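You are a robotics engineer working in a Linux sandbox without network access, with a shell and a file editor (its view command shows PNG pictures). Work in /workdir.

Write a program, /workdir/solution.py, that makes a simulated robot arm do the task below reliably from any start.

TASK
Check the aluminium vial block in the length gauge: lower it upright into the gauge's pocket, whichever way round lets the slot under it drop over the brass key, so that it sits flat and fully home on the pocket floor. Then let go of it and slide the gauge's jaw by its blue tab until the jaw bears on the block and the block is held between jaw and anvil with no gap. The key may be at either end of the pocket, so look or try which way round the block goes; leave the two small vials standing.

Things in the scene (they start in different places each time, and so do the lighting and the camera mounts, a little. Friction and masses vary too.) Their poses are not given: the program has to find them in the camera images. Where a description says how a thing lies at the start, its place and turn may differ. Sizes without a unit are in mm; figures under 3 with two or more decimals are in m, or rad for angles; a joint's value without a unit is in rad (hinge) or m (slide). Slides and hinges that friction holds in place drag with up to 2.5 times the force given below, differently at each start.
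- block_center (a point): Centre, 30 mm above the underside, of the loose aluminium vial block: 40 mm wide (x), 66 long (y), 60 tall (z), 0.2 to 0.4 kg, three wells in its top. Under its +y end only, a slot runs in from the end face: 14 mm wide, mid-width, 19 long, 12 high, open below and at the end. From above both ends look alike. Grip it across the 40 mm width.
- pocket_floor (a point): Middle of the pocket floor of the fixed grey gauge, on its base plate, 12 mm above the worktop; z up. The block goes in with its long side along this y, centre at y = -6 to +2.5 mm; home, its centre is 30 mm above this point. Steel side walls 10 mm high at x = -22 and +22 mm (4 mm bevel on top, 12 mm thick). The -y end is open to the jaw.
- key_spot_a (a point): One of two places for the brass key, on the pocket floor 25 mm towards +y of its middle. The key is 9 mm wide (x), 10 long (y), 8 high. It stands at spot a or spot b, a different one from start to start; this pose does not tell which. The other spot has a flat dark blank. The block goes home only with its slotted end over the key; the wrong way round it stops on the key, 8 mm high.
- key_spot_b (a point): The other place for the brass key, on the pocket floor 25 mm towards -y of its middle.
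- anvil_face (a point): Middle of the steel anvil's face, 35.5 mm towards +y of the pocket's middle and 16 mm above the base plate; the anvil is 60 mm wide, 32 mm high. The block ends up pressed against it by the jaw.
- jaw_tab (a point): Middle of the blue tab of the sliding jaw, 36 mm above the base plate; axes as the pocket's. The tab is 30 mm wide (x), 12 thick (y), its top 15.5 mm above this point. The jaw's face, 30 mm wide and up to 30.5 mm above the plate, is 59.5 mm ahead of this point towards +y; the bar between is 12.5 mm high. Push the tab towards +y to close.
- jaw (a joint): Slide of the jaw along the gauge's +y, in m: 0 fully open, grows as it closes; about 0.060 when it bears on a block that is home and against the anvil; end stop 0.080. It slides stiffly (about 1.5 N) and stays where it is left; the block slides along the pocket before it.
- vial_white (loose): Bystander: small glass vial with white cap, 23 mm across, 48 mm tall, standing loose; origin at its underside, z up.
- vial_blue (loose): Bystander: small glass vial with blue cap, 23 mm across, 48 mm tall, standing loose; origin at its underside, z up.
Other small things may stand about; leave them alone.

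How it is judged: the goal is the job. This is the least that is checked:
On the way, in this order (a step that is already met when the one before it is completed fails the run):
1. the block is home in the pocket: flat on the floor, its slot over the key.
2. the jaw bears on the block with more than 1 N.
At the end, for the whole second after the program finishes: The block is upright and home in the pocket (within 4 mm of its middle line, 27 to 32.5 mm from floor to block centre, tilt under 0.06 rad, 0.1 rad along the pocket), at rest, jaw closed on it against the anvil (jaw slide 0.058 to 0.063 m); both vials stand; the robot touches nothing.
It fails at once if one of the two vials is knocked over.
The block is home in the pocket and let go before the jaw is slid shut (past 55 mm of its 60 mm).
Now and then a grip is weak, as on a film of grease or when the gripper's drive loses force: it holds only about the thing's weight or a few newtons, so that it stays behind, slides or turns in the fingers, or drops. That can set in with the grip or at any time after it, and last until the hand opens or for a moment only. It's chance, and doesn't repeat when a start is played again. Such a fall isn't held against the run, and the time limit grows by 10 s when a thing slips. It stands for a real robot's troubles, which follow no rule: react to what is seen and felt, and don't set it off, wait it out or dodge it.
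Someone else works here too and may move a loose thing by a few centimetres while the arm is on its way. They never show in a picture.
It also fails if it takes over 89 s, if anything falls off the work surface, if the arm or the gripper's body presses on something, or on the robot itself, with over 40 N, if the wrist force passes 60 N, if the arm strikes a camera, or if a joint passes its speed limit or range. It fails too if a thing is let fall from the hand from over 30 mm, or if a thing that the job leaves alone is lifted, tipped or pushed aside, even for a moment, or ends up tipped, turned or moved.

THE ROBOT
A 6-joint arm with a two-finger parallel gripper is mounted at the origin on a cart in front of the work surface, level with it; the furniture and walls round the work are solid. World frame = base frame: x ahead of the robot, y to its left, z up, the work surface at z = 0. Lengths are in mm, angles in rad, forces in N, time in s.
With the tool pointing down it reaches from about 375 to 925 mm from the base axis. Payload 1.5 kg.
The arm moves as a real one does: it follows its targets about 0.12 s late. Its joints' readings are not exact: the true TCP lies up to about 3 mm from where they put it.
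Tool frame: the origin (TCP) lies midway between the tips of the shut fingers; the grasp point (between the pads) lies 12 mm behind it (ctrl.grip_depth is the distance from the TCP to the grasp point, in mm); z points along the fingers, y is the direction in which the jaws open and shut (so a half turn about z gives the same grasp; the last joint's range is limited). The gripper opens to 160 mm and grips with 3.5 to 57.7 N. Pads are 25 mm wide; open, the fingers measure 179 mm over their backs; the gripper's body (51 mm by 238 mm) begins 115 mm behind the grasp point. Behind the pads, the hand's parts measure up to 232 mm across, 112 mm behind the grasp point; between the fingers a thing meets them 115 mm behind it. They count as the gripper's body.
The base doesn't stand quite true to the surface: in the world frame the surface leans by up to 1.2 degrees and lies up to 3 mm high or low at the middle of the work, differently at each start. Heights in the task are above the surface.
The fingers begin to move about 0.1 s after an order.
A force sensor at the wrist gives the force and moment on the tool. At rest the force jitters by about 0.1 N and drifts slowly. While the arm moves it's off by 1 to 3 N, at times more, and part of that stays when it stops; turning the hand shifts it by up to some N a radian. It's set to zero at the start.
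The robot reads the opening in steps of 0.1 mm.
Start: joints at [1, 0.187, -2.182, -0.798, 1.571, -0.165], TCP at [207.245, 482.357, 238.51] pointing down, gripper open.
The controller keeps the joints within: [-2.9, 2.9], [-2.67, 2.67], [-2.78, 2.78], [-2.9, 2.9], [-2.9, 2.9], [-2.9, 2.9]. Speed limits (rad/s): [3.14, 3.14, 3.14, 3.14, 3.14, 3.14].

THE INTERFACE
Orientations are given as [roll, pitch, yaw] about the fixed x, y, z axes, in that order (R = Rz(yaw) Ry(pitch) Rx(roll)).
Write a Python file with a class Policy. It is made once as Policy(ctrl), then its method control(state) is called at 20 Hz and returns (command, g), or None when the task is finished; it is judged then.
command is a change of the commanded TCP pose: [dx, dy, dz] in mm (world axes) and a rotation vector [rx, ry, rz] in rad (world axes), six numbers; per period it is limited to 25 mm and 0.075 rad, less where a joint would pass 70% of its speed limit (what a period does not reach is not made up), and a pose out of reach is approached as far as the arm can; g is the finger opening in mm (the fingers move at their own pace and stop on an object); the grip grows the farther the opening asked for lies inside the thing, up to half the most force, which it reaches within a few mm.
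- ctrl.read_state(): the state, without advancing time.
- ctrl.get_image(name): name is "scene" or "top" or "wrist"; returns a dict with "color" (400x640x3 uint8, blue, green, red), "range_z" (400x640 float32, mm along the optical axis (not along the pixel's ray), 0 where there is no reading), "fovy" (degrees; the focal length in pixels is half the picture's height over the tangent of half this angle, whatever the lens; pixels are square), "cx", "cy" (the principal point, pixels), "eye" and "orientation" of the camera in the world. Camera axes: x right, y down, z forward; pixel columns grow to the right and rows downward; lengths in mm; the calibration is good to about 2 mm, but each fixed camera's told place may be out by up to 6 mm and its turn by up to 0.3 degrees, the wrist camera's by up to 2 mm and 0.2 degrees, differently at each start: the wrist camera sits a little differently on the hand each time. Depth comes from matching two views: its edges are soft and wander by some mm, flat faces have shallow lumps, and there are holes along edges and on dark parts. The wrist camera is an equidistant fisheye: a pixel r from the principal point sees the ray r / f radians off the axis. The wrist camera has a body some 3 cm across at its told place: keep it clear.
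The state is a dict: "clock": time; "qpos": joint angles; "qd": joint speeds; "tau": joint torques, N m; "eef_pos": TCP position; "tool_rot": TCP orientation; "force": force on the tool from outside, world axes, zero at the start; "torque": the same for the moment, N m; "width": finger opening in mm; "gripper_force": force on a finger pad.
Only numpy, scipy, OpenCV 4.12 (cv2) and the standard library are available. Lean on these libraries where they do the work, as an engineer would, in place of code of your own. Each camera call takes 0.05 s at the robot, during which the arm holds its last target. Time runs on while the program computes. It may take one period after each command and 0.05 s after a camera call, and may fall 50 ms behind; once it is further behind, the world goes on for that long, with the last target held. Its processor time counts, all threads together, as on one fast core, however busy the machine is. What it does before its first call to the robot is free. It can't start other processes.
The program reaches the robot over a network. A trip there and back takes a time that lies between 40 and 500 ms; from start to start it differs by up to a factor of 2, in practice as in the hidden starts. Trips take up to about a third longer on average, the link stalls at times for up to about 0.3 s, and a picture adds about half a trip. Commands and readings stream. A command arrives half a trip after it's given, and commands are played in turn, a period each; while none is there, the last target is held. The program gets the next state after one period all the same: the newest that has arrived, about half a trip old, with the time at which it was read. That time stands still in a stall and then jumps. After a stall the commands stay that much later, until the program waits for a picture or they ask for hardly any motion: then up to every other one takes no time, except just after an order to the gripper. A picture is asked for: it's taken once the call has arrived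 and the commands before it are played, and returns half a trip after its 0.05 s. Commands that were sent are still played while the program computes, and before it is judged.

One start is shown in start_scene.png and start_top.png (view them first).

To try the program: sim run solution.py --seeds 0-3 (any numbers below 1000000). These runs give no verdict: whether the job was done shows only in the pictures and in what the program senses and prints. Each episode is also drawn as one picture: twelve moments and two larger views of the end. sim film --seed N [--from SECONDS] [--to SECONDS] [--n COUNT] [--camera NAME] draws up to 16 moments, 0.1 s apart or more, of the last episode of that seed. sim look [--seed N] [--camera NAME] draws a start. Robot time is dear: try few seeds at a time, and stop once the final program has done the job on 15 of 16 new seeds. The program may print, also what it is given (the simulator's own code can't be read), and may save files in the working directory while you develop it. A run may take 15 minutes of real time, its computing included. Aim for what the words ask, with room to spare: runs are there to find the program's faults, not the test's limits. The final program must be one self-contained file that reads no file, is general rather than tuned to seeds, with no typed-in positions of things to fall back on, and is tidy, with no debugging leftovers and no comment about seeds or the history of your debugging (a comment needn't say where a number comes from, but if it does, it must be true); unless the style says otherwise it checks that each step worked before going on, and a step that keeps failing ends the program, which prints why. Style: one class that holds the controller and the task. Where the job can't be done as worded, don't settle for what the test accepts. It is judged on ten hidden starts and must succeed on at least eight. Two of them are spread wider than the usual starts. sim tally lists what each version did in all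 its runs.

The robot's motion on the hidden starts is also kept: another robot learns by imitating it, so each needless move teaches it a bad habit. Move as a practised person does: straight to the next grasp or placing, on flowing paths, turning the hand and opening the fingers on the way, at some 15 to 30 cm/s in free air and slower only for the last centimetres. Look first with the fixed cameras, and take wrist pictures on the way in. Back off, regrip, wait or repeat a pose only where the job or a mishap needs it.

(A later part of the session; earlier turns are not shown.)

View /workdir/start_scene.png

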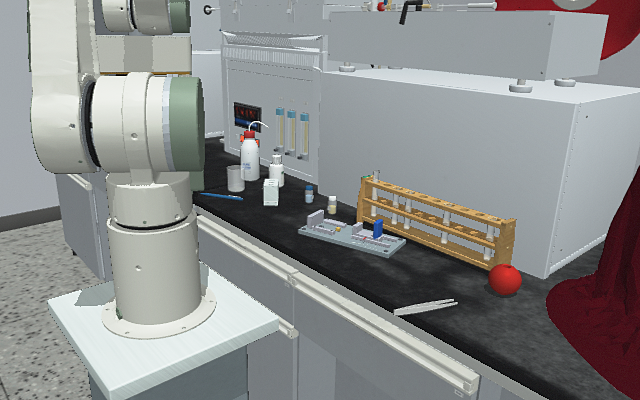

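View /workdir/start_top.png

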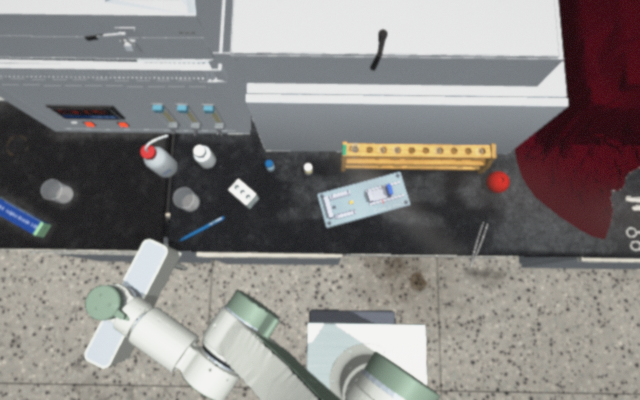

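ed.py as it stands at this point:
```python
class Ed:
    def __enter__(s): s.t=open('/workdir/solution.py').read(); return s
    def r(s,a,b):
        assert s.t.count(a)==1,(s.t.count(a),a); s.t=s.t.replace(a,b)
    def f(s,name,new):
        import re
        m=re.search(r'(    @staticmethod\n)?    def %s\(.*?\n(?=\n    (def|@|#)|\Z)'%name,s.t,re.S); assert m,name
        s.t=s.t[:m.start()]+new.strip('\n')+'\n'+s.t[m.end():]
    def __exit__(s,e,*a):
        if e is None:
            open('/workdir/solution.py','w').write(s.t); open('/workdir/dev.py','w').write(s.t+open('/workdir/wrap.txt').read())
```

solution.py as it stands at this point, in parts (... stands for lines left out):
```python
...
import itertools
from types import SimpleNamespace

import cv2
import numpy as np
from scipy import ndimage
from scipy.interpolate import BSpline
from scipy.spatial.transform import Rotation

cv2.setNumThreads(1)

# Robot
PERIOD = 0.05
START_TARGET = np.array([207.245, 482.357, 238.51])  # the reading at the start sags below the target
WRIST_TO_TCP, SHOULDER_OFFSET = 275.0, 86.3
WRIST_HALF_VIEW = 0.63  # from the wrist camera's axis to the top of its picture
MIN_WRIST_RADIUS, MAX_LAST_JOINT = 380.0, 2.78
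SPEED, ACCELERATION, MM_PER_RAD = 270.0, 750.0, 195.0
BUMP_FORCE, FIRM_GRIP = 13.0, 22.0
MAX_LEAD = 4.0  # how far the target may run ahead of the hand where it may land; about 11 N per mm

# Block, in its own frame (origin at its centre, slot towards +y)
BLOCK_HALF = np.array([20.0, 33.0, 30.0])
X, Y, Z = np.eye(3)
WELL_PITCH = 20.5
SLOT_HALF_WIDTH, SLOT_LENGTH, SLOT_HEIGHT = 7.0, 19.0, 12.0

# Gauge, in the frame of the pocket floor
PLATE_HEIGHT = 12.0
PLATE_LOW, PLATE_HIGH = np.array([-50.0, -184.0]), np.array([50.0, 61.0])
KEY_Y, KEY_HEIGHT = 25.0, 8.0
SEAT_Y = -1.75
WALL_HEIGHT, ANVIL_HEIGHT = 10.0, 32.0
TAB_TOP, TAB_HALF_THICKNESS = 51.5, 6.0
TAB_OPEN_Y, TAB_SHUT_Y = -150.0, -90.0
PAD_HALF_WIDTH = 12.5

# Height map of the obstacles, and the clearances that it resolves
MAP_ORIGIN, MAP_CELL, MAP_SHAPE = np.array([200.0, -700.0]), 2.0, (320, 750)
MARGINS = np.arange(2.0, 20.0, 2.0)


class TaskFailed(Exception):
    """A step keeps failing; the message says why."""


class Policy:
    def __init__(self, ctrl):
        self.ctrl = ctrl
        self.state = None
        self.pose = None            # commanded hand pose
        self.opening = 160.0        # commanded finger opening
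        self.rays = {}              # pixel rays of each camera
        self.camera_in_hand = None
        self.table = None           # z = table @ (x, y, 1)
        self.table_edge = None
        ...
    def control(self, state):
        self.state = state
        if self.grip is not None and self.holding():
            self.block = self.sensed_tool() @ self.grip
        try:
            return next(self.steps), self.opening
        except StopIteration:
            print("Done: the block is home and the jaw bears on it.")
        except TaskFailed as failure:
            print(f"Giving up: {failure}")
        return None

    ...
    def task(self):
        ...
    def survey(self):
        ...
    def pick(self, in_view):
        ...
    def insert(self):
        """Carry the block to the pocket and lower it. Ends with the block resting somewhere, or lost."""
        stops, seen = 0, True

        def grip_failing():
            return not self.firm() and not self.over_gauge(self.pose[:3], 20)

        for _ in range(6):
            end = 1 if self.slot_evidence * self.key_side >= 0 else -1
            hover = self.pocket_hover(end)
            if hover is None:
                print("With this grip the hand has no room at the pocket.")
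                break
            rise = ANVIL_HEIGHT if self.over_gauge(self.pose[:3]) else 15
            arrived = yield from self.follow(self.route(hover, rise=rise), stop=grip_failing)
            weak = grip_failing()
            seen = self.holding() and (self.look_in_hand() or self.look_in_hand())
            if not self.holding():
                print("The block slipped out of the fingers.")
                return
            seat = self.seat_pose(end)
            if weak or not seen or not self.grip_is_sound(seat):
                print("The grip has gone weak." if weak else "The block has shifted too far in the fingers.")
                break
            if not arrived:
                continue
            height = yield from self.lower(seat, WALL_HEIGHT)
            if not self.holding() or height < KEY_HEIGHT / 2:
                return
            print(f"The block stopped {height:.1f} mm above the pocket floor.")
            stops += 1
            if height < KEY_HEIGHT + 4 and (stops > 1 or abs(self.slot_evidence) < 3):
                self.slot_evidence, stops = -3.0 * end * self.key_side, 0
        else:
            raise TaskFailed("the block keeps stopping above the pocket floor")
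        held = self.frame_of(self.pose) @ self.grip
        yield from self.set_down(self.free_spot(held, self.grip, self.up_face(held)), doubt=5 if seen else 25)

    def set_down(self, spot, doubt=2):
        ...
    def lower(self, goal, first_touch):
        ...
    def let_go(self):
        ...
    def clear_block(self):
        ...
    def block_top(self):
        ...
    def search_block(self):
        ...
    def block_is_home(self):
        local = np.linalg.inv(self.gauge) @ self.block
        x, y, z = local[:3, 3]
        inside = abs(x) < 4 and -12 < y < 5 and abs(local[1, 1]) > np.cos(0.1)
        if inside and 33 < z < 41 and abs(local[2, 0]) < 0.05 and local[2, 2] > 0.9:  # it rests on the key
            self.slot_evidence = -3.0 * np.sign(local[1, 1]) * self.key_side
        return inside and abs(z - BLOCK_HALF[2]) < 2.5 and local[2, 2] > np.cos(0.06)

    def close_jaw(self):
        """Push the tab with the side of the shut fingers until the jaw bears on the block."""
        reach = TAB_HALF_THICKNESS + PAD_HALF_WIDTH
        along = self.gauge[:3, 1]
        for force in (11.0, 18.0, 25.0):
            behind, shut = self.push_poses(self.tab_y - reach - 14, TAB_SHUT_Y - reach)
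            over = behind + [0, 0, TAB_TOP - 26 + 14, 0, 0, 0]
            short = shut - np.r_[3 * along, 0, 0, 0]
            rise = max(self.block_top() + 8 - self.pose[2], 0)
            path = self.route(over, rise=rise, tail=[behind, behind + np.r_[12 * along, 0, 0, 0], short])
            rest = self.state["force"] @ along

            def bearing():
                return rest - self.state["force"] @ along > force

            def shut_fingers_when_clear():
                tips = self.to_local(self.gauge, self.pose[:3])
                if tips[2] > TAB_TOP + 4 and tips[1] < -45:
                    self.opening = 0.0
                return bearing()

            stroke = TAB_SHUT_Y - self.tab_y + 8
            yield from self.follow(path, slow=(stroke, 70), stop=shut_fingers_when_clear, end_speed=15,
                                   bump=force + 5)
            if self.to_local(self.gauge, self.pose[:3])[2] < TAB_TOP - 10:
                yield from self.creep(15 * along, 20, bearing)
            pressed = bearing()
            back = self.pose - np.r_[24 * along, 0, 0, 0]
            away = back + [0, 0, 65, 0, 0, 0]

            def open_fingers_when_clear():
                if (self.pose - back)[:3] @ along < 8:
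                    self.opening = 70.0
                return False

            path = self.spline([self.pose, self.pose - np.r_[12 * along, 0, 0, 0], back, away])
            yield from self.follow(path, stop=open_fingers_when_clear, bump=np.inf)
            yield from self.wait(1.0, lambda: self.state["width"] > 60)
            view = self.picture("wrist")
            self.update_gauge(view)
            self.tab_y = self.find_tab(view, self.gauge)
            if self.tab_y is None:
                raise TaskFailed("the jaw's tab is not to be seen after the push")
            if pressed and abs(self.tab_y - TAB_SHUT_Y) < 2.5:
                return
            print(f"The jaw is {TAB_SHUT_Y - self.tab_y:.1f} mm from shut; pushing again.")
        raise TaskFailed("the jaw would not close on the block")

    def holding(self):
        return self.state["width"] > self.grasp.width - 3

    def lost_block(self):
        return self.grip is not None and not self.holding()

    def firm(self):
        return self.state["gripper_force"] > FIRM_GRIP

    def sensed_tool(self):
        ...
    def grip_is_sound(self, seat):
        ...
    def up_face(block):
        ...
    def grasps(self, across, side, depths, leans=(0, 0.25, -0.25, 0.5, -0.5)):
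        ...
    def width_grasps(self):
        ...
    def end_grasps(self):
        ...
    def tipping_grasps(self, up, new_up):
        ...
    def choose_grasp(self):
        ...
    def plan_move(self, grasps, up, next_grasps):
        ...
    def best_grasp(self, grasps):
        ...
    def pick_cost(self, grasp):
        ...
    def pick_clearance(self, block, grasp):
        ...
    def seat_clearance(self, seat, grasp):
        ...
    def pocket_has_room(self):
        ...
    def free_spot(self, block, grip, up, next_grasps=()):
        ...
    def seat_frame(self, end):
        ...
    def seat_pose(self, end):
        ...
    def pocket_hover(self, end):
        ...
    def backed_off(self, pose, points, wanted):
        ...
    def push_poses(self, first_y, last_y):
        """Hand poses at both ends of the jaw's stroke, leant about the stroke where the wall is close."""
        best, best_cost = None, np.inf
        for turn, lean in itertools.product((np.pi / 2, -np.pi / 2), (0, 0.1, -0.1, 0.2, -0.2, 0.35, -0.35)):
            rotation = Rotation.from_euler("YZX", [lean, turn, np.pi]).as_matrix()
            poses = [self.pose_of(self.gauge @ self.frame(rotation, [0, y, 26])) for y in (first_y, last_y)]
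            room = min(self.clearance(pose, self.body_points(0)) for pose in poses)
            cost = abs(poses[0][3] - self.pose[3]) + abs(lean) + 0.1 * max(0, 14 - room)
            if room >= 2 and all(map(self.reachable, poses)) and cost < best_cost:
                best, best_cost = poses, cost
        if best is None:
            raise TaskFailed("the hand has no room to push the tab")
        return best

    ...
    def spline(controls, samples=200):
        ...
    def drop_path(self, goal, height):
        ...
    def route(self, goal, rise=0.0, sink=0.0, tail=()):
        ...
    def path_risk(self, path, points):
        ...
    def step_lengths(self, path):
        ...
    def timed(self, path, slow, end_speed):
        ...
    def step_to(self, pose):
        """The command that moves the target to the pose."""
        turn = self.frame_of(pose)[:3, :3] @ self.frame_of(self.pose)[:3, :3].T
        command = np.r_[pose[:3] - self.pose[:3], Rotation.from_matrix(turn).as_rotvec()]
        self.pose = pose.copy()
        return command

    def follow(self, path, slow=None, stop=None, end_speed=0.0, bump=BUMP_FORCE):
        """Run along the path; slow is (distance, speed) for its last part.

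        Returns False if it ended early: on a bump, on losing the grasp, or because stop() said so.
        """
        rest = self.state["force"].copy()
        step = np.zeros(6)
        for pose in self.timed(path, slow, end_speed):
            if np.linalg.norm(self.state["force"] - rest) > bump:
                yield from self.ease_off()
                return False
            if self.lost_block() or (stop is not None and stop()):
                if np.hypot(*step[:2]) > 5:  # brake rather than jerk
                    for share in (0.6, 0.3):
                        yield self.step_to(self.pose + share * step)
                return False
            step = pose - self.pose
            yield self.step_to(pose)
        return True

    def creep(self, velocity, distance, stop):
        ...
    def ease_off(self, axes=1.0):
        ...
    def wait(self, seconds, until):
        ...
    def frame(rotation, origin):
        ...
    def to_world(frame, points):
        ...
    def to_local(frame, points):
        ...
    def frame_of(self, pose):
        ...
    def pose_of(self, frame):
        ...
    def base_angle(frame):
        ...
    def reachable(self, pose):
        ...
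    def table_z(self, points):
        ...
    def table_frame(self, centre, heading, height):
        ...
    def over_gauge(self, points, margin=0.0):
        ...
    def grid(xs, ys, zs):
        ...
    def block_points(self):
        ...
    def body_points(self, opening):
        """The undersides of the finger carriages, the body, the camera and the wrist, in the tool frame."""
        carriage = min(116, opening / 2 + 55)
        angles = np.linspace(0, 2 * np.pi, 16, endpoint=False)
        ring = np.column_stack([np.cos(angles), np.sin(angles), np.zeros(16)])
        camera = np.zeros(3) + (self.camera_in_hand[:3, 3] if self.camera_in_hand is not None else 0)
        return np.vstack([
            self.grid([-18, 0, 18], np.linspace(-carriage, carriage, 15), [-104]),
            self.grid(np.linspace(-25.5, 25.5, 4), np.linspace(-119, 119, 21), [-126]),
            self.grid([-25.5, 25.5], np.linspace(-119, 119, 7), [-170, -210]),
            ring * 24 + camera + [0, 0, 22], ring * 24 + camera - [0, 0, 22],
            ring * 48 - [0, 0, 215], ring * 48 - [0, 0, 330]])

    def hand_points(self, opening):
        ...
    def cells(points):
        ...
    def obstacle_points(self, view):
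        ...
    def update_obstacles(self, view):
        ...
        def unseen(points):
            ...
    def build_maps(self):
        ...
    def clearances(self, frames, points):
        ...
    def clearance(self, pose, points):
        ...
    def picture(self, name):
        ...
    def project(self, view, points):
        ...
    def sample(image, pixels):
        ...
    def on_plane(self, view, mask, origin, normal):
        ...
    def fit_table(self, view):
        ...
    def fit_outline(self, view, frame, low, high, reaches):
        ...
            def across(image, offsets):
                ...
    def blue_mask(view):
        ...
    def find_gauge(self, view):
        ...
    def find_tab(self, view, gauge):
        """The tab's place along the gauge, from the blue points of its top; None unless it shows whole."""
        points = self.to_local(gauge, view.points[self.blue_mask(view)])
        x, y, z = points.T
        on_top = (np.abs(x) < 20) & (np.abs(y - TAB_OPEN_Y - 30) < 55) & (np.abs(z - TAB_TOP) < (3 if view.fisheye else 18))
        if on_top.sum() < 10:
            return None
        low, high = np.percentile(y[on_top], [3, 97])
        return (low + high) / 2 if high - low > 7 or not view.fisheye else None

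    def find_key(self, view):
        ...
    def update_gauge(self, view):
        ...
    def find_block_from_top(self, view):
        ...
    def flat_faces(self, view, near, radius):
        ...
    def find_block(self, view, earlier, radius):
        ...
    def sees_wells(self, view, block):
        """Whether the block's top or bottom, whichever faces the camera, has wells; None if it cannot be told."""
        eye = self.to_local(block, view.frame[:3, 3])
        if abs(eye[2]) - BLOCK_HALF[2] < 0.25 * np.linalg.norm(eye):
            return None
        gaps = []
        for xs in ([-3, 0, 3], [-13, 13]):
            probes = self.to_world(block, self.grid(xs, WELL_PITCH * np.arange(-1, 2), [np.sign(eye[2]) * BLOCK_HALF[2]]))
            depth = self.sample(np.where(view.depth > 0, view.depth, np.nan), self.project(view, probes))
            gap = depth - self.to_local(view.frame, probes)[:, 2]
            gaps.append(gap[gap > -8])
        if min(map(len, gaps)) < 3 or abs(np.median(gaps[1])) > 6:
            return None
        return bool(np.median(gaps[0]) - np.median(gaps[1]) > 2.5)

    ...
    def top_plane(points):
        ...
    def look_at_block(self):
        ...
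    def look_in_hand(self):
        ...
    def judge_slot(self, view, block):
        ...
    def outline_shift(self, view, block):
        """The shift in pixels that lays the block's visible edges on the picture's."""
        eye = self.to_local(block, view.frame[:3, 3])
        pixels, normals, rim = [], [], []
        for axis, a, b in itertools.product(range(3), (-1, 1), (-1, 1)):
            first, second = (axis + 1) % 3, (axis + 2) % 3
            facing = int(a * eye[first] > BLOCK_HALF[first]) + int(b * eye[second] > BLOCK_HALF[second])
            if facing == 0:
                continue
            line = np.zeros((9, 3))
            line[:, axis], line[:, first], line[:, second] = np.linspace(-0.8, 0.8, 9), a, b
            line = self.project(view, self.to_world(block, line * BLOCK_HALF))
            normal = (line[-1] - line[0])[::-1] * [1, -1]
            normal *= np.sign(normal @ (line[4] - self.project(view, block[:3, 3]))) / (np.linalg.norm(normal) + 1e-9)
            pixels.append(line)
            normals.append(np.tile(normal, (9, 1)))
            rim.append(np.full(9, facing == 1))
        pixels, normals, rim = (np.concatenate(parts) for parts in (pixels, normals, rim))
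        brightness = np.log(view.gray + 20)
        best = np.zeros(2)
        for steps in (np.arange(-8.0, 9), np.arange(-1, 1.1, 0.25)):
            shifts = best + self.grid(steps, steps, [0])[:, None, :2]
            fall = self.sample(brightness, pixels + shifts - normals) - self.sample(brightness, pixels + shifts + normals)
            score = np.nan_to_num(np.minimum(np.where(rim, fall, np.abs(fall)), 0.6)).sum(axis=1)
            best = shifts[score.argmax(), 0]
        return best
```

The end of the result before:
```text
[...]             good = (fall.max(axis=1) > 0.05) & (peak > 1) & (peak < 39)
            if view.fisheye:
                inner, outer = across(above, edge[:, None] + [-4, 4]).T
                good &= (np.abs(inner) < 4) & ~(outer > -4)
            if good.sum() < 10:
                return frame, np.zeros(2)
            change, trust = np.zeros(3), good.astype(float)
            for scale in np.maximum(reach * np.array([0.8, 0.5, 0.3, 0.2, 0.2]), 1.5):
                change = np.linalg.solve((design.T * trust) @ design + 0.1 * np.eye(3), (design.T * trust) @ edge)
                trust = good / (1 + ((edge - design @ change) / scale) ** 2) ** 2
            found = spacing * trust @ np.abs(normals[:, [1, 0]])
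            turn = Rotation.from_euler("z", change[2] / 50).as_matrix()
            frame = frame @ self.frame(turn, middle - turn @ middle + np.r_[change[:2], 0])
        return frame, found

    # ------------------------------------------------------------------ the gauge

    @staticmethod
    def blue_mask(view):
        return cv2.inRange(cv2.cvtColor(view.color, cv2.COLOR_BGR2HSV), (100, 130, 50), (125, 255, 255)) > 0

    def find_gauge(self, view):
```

```bash
cd /workdir; python3 - <<'E'
from ed import Ed
with Ed() as e:
    e.r('''class TaskFailed(Exception):
    """A step keeps failing; the message says why."""


class Policy:
''','''class Policy:
    """The task is a generator that yields one command per period; a step that keeps failing raises why."""

''')
    e.t=e.t.replace("TaskFailed","RuntimeError")
    e.r('''        except StopIteration:
            print("Done: the block is home and the jaw bears on it.")
''','''        except StopIteration:
            x, _, z = self.to_local(self.gauge, self.block[:3, 3])
            print(f"Done: block {x:.1f} mm off the middle line, its centre {z:.1f} mm above the floor; "
                  f"jaw slide {self.tab_y - TAB_OPEN_Y:.1f} mm.")
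''')
    e.r("# Block, in its own frame (origin at its centre, slot towards +y)\nBLOCK_HALF = np.array([20.0, 33.0, 30.0])\nX, Y, Z = np.eye(3)\n","# Block, in its own frame (origin at its centre, wells towards +z, the slot under either y end)\nBLOCK_HALF = np.array([20.0, 33.0, 30.0])\n")
    e.r("cv2.setNumThreads(1)\n","cv2.setNumThreads(1)\n\nX, Y, Z = np.eye(3)\n")
    e.r("SLOT_HALF_WIDTH, SLOT_LENGTH, SLOT_HEIGHT = 7.0, 19.0, 12.0","SLOT_HALF_WIDTH, SLOT_LENGTH = 7.0, 19.0")
    e.r("PAD_HALF_WIDTH = 12.5\n","PUSH_HEIGHT = 26.0  # of the finger tips while they push the tab\n")
    e.r("WRIST_HALF_VIEW = 0.63","PAD_HALF_WIDTH = 12.5\nWRIST_HALF_VIEW = 0.63")
    e.r("[0, y, 26]","[0, y, PUSH_HEIGHT]")
    e.r("np.zeros(3) + (self.camera_in_hand[:3, 3] if self.camera_in_hand is not None else 0)","self.camera_in_hand[:3, 3]")
    e.r("        stops, seen = 0, True\n","        stops, seen = 0, False\n")
    e.r('''            if not arrived:
                continue''','''            if not arrived:
                print("The carry was interrupted; going on from here.")
                continue''')
    e.f("close_jaw",'''
    def close_jaw(self):
        """Push the jaw shut, then check that it bore on the block and stands where it should."""
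        for force in (11.0, 18.0, 25.0):
            pressed = yield from self.push_tab(force)
            yield from self.withdraw()
            view = self.picture("wrist")
            self.update_gauge(view)
            self.tab_y = self.find_tab(view, self.gauge)
            if self.tab_y is None:
                raise RuntimeError("the jaw's tab is not to be seen after the push")
            if pressed and abs(self.tab_y - TAB_SHUT_Y) < 2.5:
                return
            print(f"The jaw is {TAB_SHUT_Y - self.tab_y:.1f} mm from shut; pushing again.")
        raise RuntimeError("the jaw would not close on the block")

    def push_tab(self, force):
        """Swing over the tab and push it with the side of the shut fingers; True if the force was reached."""
        along = self.gauge[:3, 1]
        ahead, reach = np.r_[along, 0, 0, 0], TAB_HALF_THICKNESS + PAD_HALF_WIDTH
        behind, shut = self.push_poses(self.tab_y - reach - 14, TAB_SHUT_Y - reach)
        over = behind + [0, 0, TAB_TOP + 14 - PUSH_HEIGHT, 0, 0, 0]
        rise = max(self.block_top() + 8 - self.pose[2], 0)
        path = self.route(over, rise=rise, tail=[behind, behind + 12 * ahead, shut - 3 * ahead])
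        rest = self.state["force"] @ along

        def bearing():
            return rest - self.state["force"] @ along > force

        def shut_fingers_past_block():
            _, y, z = self.to_local(self.gauge, self.pose[:3])
            if z > TAB_TOP + 4 and y < -BLOCK_HALF[1] - PAD_HALF_WIDTH:
                self.opening = 0.0

        yield from self.follow(path, slow=(TAB_SHUT_Y - self.tab_y + 8, 70), end_speed=15, bump=force + 5,
                               stop=bearing, on_the_way=shut_fingers_past_block)
        if self.to_local(self.gauge, self.pose[:3])[2] < TAB_TOP - 10:
            yield from self.creep(15 * along, 20, bearing)
        return bearing()

    def withdraw(self):
        """Leave the tab backwards and rise, opening the fingers so that the camera sees between them."""
        start, ahead = self.pose, np.r_[self.gauge[:3, 1], 0, 0, 0]
        back = start - 24 * ahead

        def open_fingers_off_tab():
            if (start - self.pose) @ ahead > 16:
                self.opening = 70.0

        path = self.spline([start, start - 12 * ahead, back, back + [0, 0, 65, 0, 0, 0]])
        yield from self.follow(path, bump=np.inf, on_the_way=open_fingers_off_tab)
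        yield from self.wait(1.0, lambda: self.state["width"] > 60)
''')
    e.r("end_speed=0.0, bump=BUMP_FORCE):","end_speed=0.0, bump=BUMP_FORCE, on_the_way=None):")
    e.r("            step = pose - self.pose\n","            if on_the_way is not None:\n                on_the_way()\n            step = pose - self.pose\n")
    e.r("        on_top = (np.abs(x) < 20) & (np.abs(y - TAB_OPEN_Y - 30) < 55) & (np.abs(z - TAB_TOP) < (3 if view.fisheye else 18))","        on_top = (np.abs(x) < 20) & (y > TAB_OPEN_Y - 25) & (y < TAB_SHUT_Y + 25)\n        on_top &= np.abs(z - TAB_TOP) < (3 if view.fisheye else 18)")
    e.r("            probes = self.to_world(block, self.grid(xs, WELL_PITCH * np.arange(-1, 2), [np.sign(eye[2]) * BLOCK_HALF[2]]))","            spots = self.grid(xs, WELL_PITCH * np.arange(-1, 2), [np.sign(eye[2]) * BLOCK_HALF[2]])\n            probes = self.to_world(block, spots)")
    e.r("            fall = self.sample(brightness, pixels + shifts - normals) - self.sample(brightness, pixels + shifts + normals)","            inside, outside = (self.sample(brightness, pixels + shifts + side * normals) for side in (-1, 1))\n            fall = inside - outside")
E
cat > ends.txt <<'E'
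Dev=Policy
class Policy(Dev):
    def seat_clearance(s,seat,g): return -1 if g.width==40 else Dev.seat_clearance(s,seat,g)
E
cat dev.py ends.txt > deve.py; sim run deve.py --seeds 24-24; sim run dev.py --seeds 9-9;  sim run dev.py --seeds 23-23; sed -n '/def find_gauge/,$p' solution.py | head -0; python3 -m pyflakes solution.py 2>&1 | head
```

```text
seed 24: ran (14.29 s, 0.45 s of it while the program computed)
  peaks (forces smoothed over 0.04 s; joint_speed as a share of its limit): {'wrist_N': 17.53, 'joint_speed': 0.54}; upsets: ['vial_block was moved 35 mm at 2.0 s']
  printed:
       slot 4.3   slot 0.00.8 grasp [440.72 267.9   36.8   -1.25   0.02  -0.01] 66.0 102.0 23 False room 18.0
       found [0. 0.]    slot 0.03.3 look True dB [-25.46 -22.55   1.01] dG [0.   0.   1.82] in gauge [-72.47 191.64  18.  ] up [0. 0. 1.] yaw -1.290 tilt 0.000
    3.3 grasp [415.25 245.35  37.8   -1.28   0.02  -0.01] 66.0 102.0 23 False room 18.0
       found [118. 277.] 6.4 inhand True dgrip [ 0.06 -1.86  0.32] rot 0.000 dG [ 5.94 -4.11  0.4 ] ev 4.3
    8.1 lowered -0.3 dF [1.59 2.92 6.41]
       found [ 77. 258.] 8.6 look True dB [0.27 0.09 0.01] dG [-0.23 -0.17  0.04] in gauge [ 1.22 -1.67 29.7 ] up [0. 0. 1.] yaw 0.002 tilt 0.000
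    12.9 tab -89.56402826200062
       found [ 89. 342.] 12.9 tab -89.56402826200062
    Done: block 5.2 mm off the middle line, its centre 29.4 mm above the floor; jaw slide 60.4 mm.
    run 28129 compute [0.44, 0.12, 0.05, 0.09, 0.13, 0.05]
seed 24 drawn, picture: /workdir/pics/film_48_24.png
1 run
seed 9: ran (16.11 s, 0.87 s of it while the program computed)
  peaks (forces smoothed over 0.04 s; joint_speed as a share of its limit): {'wrist_N': 24.1, 'joint_speed': 0.38}; upsets: ['vial_block was moved 22 mm at 2.4 s']
  printed:
       slot -1.6   slot -7.90.7 grasp [566.23 251.72  35.91   1.8    0.01  -0.51] 40.0 76.0 24 False room 10.0
       found [ 25. 145.]    slot -8.03.1 look True dB [-27.94 -11.71  -1.93] dG [-5.94  1.87 -3.04] in gauge [ 97.57 260.83  18.  ] up [0. 0. 1.] yaw -0.065 tilt 0.000
    3.1 grasp [538.23 239.95  24.95   1.81   0.02  -0.5 ] 40.0 76.0 33 False room 6.0
       found [ 12. 279.] 8.2 inhand True dgrip [-1.08  0.44  1.01] rot 0.000 dG [-0.95 -0.17  1.67] ev -17.5
    10.1 lowered -0.3 dF [2.12 1.66 5.85]
       found [  0. 229.] 10.7 look True dB [0.35 0.33 0.18] dG [-0.25 -0.04  0.03] in gauge [ 1.49 -1.58 29.89] up [0. 0. 1.] yaw -0.005 tilt 0.003
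    14.8 tab -89.63622872043766
       found [ 93. 310.] 14.8 tab -89.63622872043766
    Done: block 2.1 mm off the middle line, its centre 30.3 mm above the floor; jaw slide 60.4 mm.
    run 49954 compute [0.55, 0.26, 0.25, 0.11, 0.25, 0.06]
seed 9 drawn, picture: /workdir/pics/film_49_9.png
1 run
seed 23: ran (21.81 s, 1.07 s of it while the program computed)
  peaks (forces smoothed over 0.04 s; joint_speed as a share of its limit): {'wrist_N': 17.13, 'joint_speed': 0.54}; upsets: ['vial_block was moved 27 mm at 2.0 s']
  printed:
       slot 6.4   slot 0.00.7 grasp [563.83 275.38  39.19   2.62   0.    -0.01] 66.0 102.0 23 True room 16.0
       found [ 21. 431.]    slot 0.03.1 look True dB [18.41 20.45 -0.86] dG [ 1.92 10.23 -1.1 ] in gauge [ 70.47 263.16  18.  ] up [0. 0. 1.] yaw -0.326 tilt 0.000
    3.1 grasp [584.67 294.33  38.73   2.59   0.    -0.26] 66.0 102.0 23 True room 18.0
    7.3 lowered 0.6 dF [3.01 1.58 8.3 ]
       found [ 83. 217.]    slot 0.08.2 look True dB [-0.4   0.37  0.  ] dG [-5.04 -5.03  0.82] in gauge [ -2.3  251.72  18.  ] up [0. 0. 1.] yaw -0.324 tilt 0.000
    8.2 grasp [504.73 298.54  28.69   1.02  -0.01   0.25] 40.0 76.0 33 False room 18.0
       found [0. 0.]    slot 0.010.7 look True dB [-1.41 -0.09 -0.41] dG [ 0.    0.   -0.18] in gauge [ -3.66 251.3   18.  ] up [0. 0. 1.] yaw -0.326 tilt 0.000
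    10.7 grasp [503.33 298.44  28.27   1.02  -0.01   0.24] 40.0 76.0 33 False room 18.0
       found [ 95. 111.] 13.8 inhand True dgrip [-0.14 -0.16 -0.06] rot 0.000 dG [ 2.27 -1.32  0.39] ev 6.4
    15.4 lowered 0.3 dF [1.56 0.96 6.22]
       found [ 95. 116.] 15.8 look True dB [ 0.04 -0.24 -0.01] dG [-0.2  -0.33  0.23] in gauge [ 0.99 -1.2  30.01] up [0. 0. 1.] yaw 0.001 tilt 0.002
    20.5 tab -89.80104097511742
       found [117. 378.] 20.5 tab -89.80104097511742
    Done: block 1.2 mm off the middle line, its centre 30.1 mm above the floor; jaw slide 60.2 mm.
    run 25744 compute [0.49, 0.2, 0.16, 0.12, 0.11, 0.09, 0.23, 0.04]
seed 23 drawn, picture: /workdir/pics/film_50_23.png
1 run
```

```bash
cd /workdir; python3 - <<'E'
from ed import Ed
with Ed() as e:
    e.r('''            x, _, z = self.to_local(self.gauge, self.block[:3, 3])
            print(f"Done: block {x:.1f} mm off the middle line, its centre {z:.1f} mm above the floor; "
                  f"jaw slide {self.tab_y - TAB_OPEN_Y:.1f} mm.")
''','''            print(f"Done: the jaw bears on the block at a slide of {self.tab_y - TAB_OPEN_Y:.1f} mm.")
''')
    e.r('''        yield from self.close_jaw()
''','''        x, _, z = self.to_local(self.gauge, self.block[:3, 3])
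        print(f"The block is home: {x:.1f} mm off the middle line, its centre {z:.1f} mm above the floor.")
        yield from self.close_jaw()
''')
    e.r("self.pick_clearance(spot, grasp) >= 12","self.pick_clearance(spot, grasp) >= 16")
E
awk 'length>120' solution.py; sim run solution.py --seeds 100-103; sim run solution.py --seeds 104-107
```

```text
seed 100: ran (13.62 s, 0.57 s of it while the program computed)
  peaks (forces smoothed over 0.04 s; joint_speed as a share of its limit): {'wrist_N': 16.13, 'joint_speed': 0.32}
  printed:
    The block is home: 1.6 mm off the middle line, its centre 30.0 mm above the floor.
    Done: the jaw bears on the block at a slide of 60.5 mm.
seed 101: ran (15.22 s, 0.75 s of it while the program computed)
  peaks (forces smoothed over 0.04 s; joint_speed as a share of its limit): {'wrist_N': 22.91, 'joint_speed': 0.32}
  printed:
    The block is home: 1.1 mm off the middle line, its centre 30.2 mm above the floor.
    Done: the jaw bears on the block at a slide of 60.4 mm.
seed 102: ran (15.81 s, 0.53 s of it while the program computed)
  peaks (forces smoothed over 0.04 s; joint_speed as a share of its limit): {'wrist_N': 29.15, 'joint_speed': 0.3}; upsets: ['vial_block was moved 26 mm at 1.6 s']
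  printed:
    The block is home: 1.2 mm off the middle line, its centre 30.1 mm above the floor.
    Done: the jaw bears on the block at a slide of 60.8 mm.
seed 103: ran (13.97 s, 0.51 s of it while the program computed)
  peaks (forces smoothed over 0.04 s; joint_speed as a share of its limit): {'wrist_N': 25.13, 'joint_speed': 0.44}; upsets: ['vial_block was moved 18 mm at 1.9 s']
  printed:
    The block is home: 1.0 mm off the middle line, its centre 30.0 mm above the floor.
    Done: the jaw bears on the block at a slide of 60.8 mm.
seed 100 drawn, picture: /workdir/pics/film_54_100.png
seed 101 drawn, picture: /workdir/pics/film_54_101.png
seed 102 drawn, picture: /workdir/pics/film_54_102.png
seed 103 drawn, picture: /workdir/pics/film_54_103.png
4 run
seed 104: ran (14.19 s, 0.34 s of it while the program computed)
  peaks (forces smoothed over 0.04 s; joint_speed as a share of its limit): {'wrist_N': 18.06, 'joint_speed': 0.55}
  printed:
    The block is home: 1.2 mm off the middle line, its centre 30.1 mm above the floor.
    Done: the jaw bears on the block at a slide of 60.9 mm.
seed 105: ran (14.03 s, 0.41 s of it while the program computed)
  peaks (forces smoothed over 0.04 s; joint_speed as a share of its limit): {'wrist_N': 30.01, 'joint_speed': 0.55}; upsets: ['vial_block was moved 29 mm at 2.0 s']
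  printed:
    The block is home: 1.3 mm off the middle line, its centre 29.9 mm above the floor.
    Done: the jaw bears on the block at a slide of 61.3 mm.
seed 106: ran (14.7 s, 0.45 s of it while the program computed)
  peaks (forces smoothed over 0.04 s; joint_speed as a share of its limit): {'wrist_N': 25.67, 'joint_speed': 0.45}
  printed:
    The block is home: 1.1 mm off the middle line, its centre 29.9 mm above the floor.
    Done: the jaw bears on the block at a slide of 61.4 mm.
seed 107: ran (13.57 s, 0.58 s of it while the program computed)
  peaks (forces smoothed over 0.04 s; joint_speed as a share of its limit): {'wrist_N': 22.83, 'joint_speed': 0.31}
  printed:
    The block is home: 0.9 mm off the middle line, its centre 30.1 mm above the floor.
    Done: the jaw bears on the block at a slide of 61.0 mm.
seed 104 drawn, picture: /workdir/pics/film_58_104.png
seed 105 drawn, picture: /workdir/pics/film_58_105.png
seed 106 drawn, picture: /workdir/pics/film_58_106.png
seed 107 drawn, picture: /workdir/pics/film_58_107.png
4 run
```

```bash
cd /workdir; sim run solution.py --seeds 108-111; sim run solution.py --seeds 112-115
```

View /workdir/pics/film_54_102.png

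```text
seed 108: ran (13.85 s, 0.56 s of it while the program computed)
  peaks (forces smoothed over 0.04 s; joint_speed as a share of its limit): {'wrist_N': 21.98, 'joint_speed': 0.41}; upsets: ['vial_block was moved 27 mm at 1.5 s']
  printed:
    The block is home: 1.1 mm off the middle line, its centre 30.2 mm above the floor.
    Done: the jaw bears on the block at a slide of 60.9 mm.
seed 109: ran (14.78 s, 0.6 s of it while the program computed)
  peaks (forces smoothed over 0.04 s; joint_speed as a share of its limit): {'wrist_N': 26.78, 'joint_speed': 0.29}
  printed:
    The block is home: 1.3 mm off the middle line, its centre 29.8 mm above the floor.
    Done: the jaw bears on the block at a slide of 61.0 mm.
seed 110: ran (33.07 s, 1.24 s of it while the program computed)
  peaks (forces smoothed over 0.04 s; joint_speed as a share of its limit): {'wrist_N': 33.99, 'joint_speed': 0.52}
  printed:
    The block has shifted too far in the fingers.
    The block has shifted too far in the fingers.
    The block has shifted too far in the fingers.
    The block is home: 0.1 mm off the middle line, its centre 29.9 mm above the floor.
    Done: the jaw bears on the block at a slide of 60.5 mm.
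seed 111: ran (22.54 s, 1.04 s of it while the program computed)
  peaks (forces smoothed over 0.04 s; joint_speed as a share of its limit): {'wrist_N': 29.8, 'joint_speed': 0.52}
  printed:
    The block is home: 1.3 mm off the middle line, its centre 29.8 mm above the floor.
    Done: the jaw bears on the block at a slide of 60.9 mm.
seed 108 drawn, picture: /workdir/pics/film_62_108.png
seed 109 drawn, picture: /workdir/pics/film_62_109.png
seed 110 drawn, picture: /workdir/pics/film_62_110.png
seed 111 drawn, picture: /workdir/pics/film_62_111.png
4 run
seed 112: ran (15.0 s, 0.41 s of it while the program computed)
  peaks (forces smoothed over 0.04 s; joint_speed as a share of its limit): {'wrist_N': 15.93, 'joint_speed': 0.38}
  printed:
    The block is home: 1.2 mm off the middle line, its centre 30.0 mm above the floor.
    Done: the jaw bears on the block at a slide of 60.5 mm.
seed 113: ran (21.55 s, 0.86 s of it while the program computed)
  peaks (forces smoothed over 0.04 s; joint_speed as a share of its limit): {'wrist_N': 21.41, 'joint_speed': 0.32}
  printed:
    The block stopped 26.4 mm above the pocket floor.
    The carry was interrupted; going on from here.
    The block stopped 28.4 mm above the pocket floor.
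    The carry was interrupted; going on from here.
    The block is home: 0.4 mm off the middle line, its centre 29.6 mm above the floor.
    Done: the jaw bears on the block at a slide of 59.7 mm.
seed 114: ran (14.64 s, 0.49 s of it while the program computed)
  peaks (forces smoothed over 0.04 s; joint_speed as a share of its limit): {'wrist_N': 24.06, 'joint_speed': 0.54}
  printed:
    The block is home: 1.2 mm off the middle line, its centre 29.9 mm above the floor.
    Done: the jaw bears on the block at a slide of 60.9 mm.
seed 115: ran (14.55 s, 0.53 s of it while the program computed)
  peaks (forces smoothed over 0.04 s; joint_speed as a share of its limit): {'wrist_N': 23.03, 'joint_speed': 0.52}
  printed:
    The block is home: 1.2 mm off the middle line, its centre 29.7 mm above the floor.
    Done: the jaw bears on the block at a slide of 60.6 mm.
seed 112 drawn, picture: /workdir/pics/film_66_112.png
seed 113 drawn, picture: /workdir/pics/film_66_113.png
seed 114 drawn, picture: /workdir/pics/film_66_114.png
seed 115 drawn, picture: /workdir/pics/film_66_115.png
4 run
```

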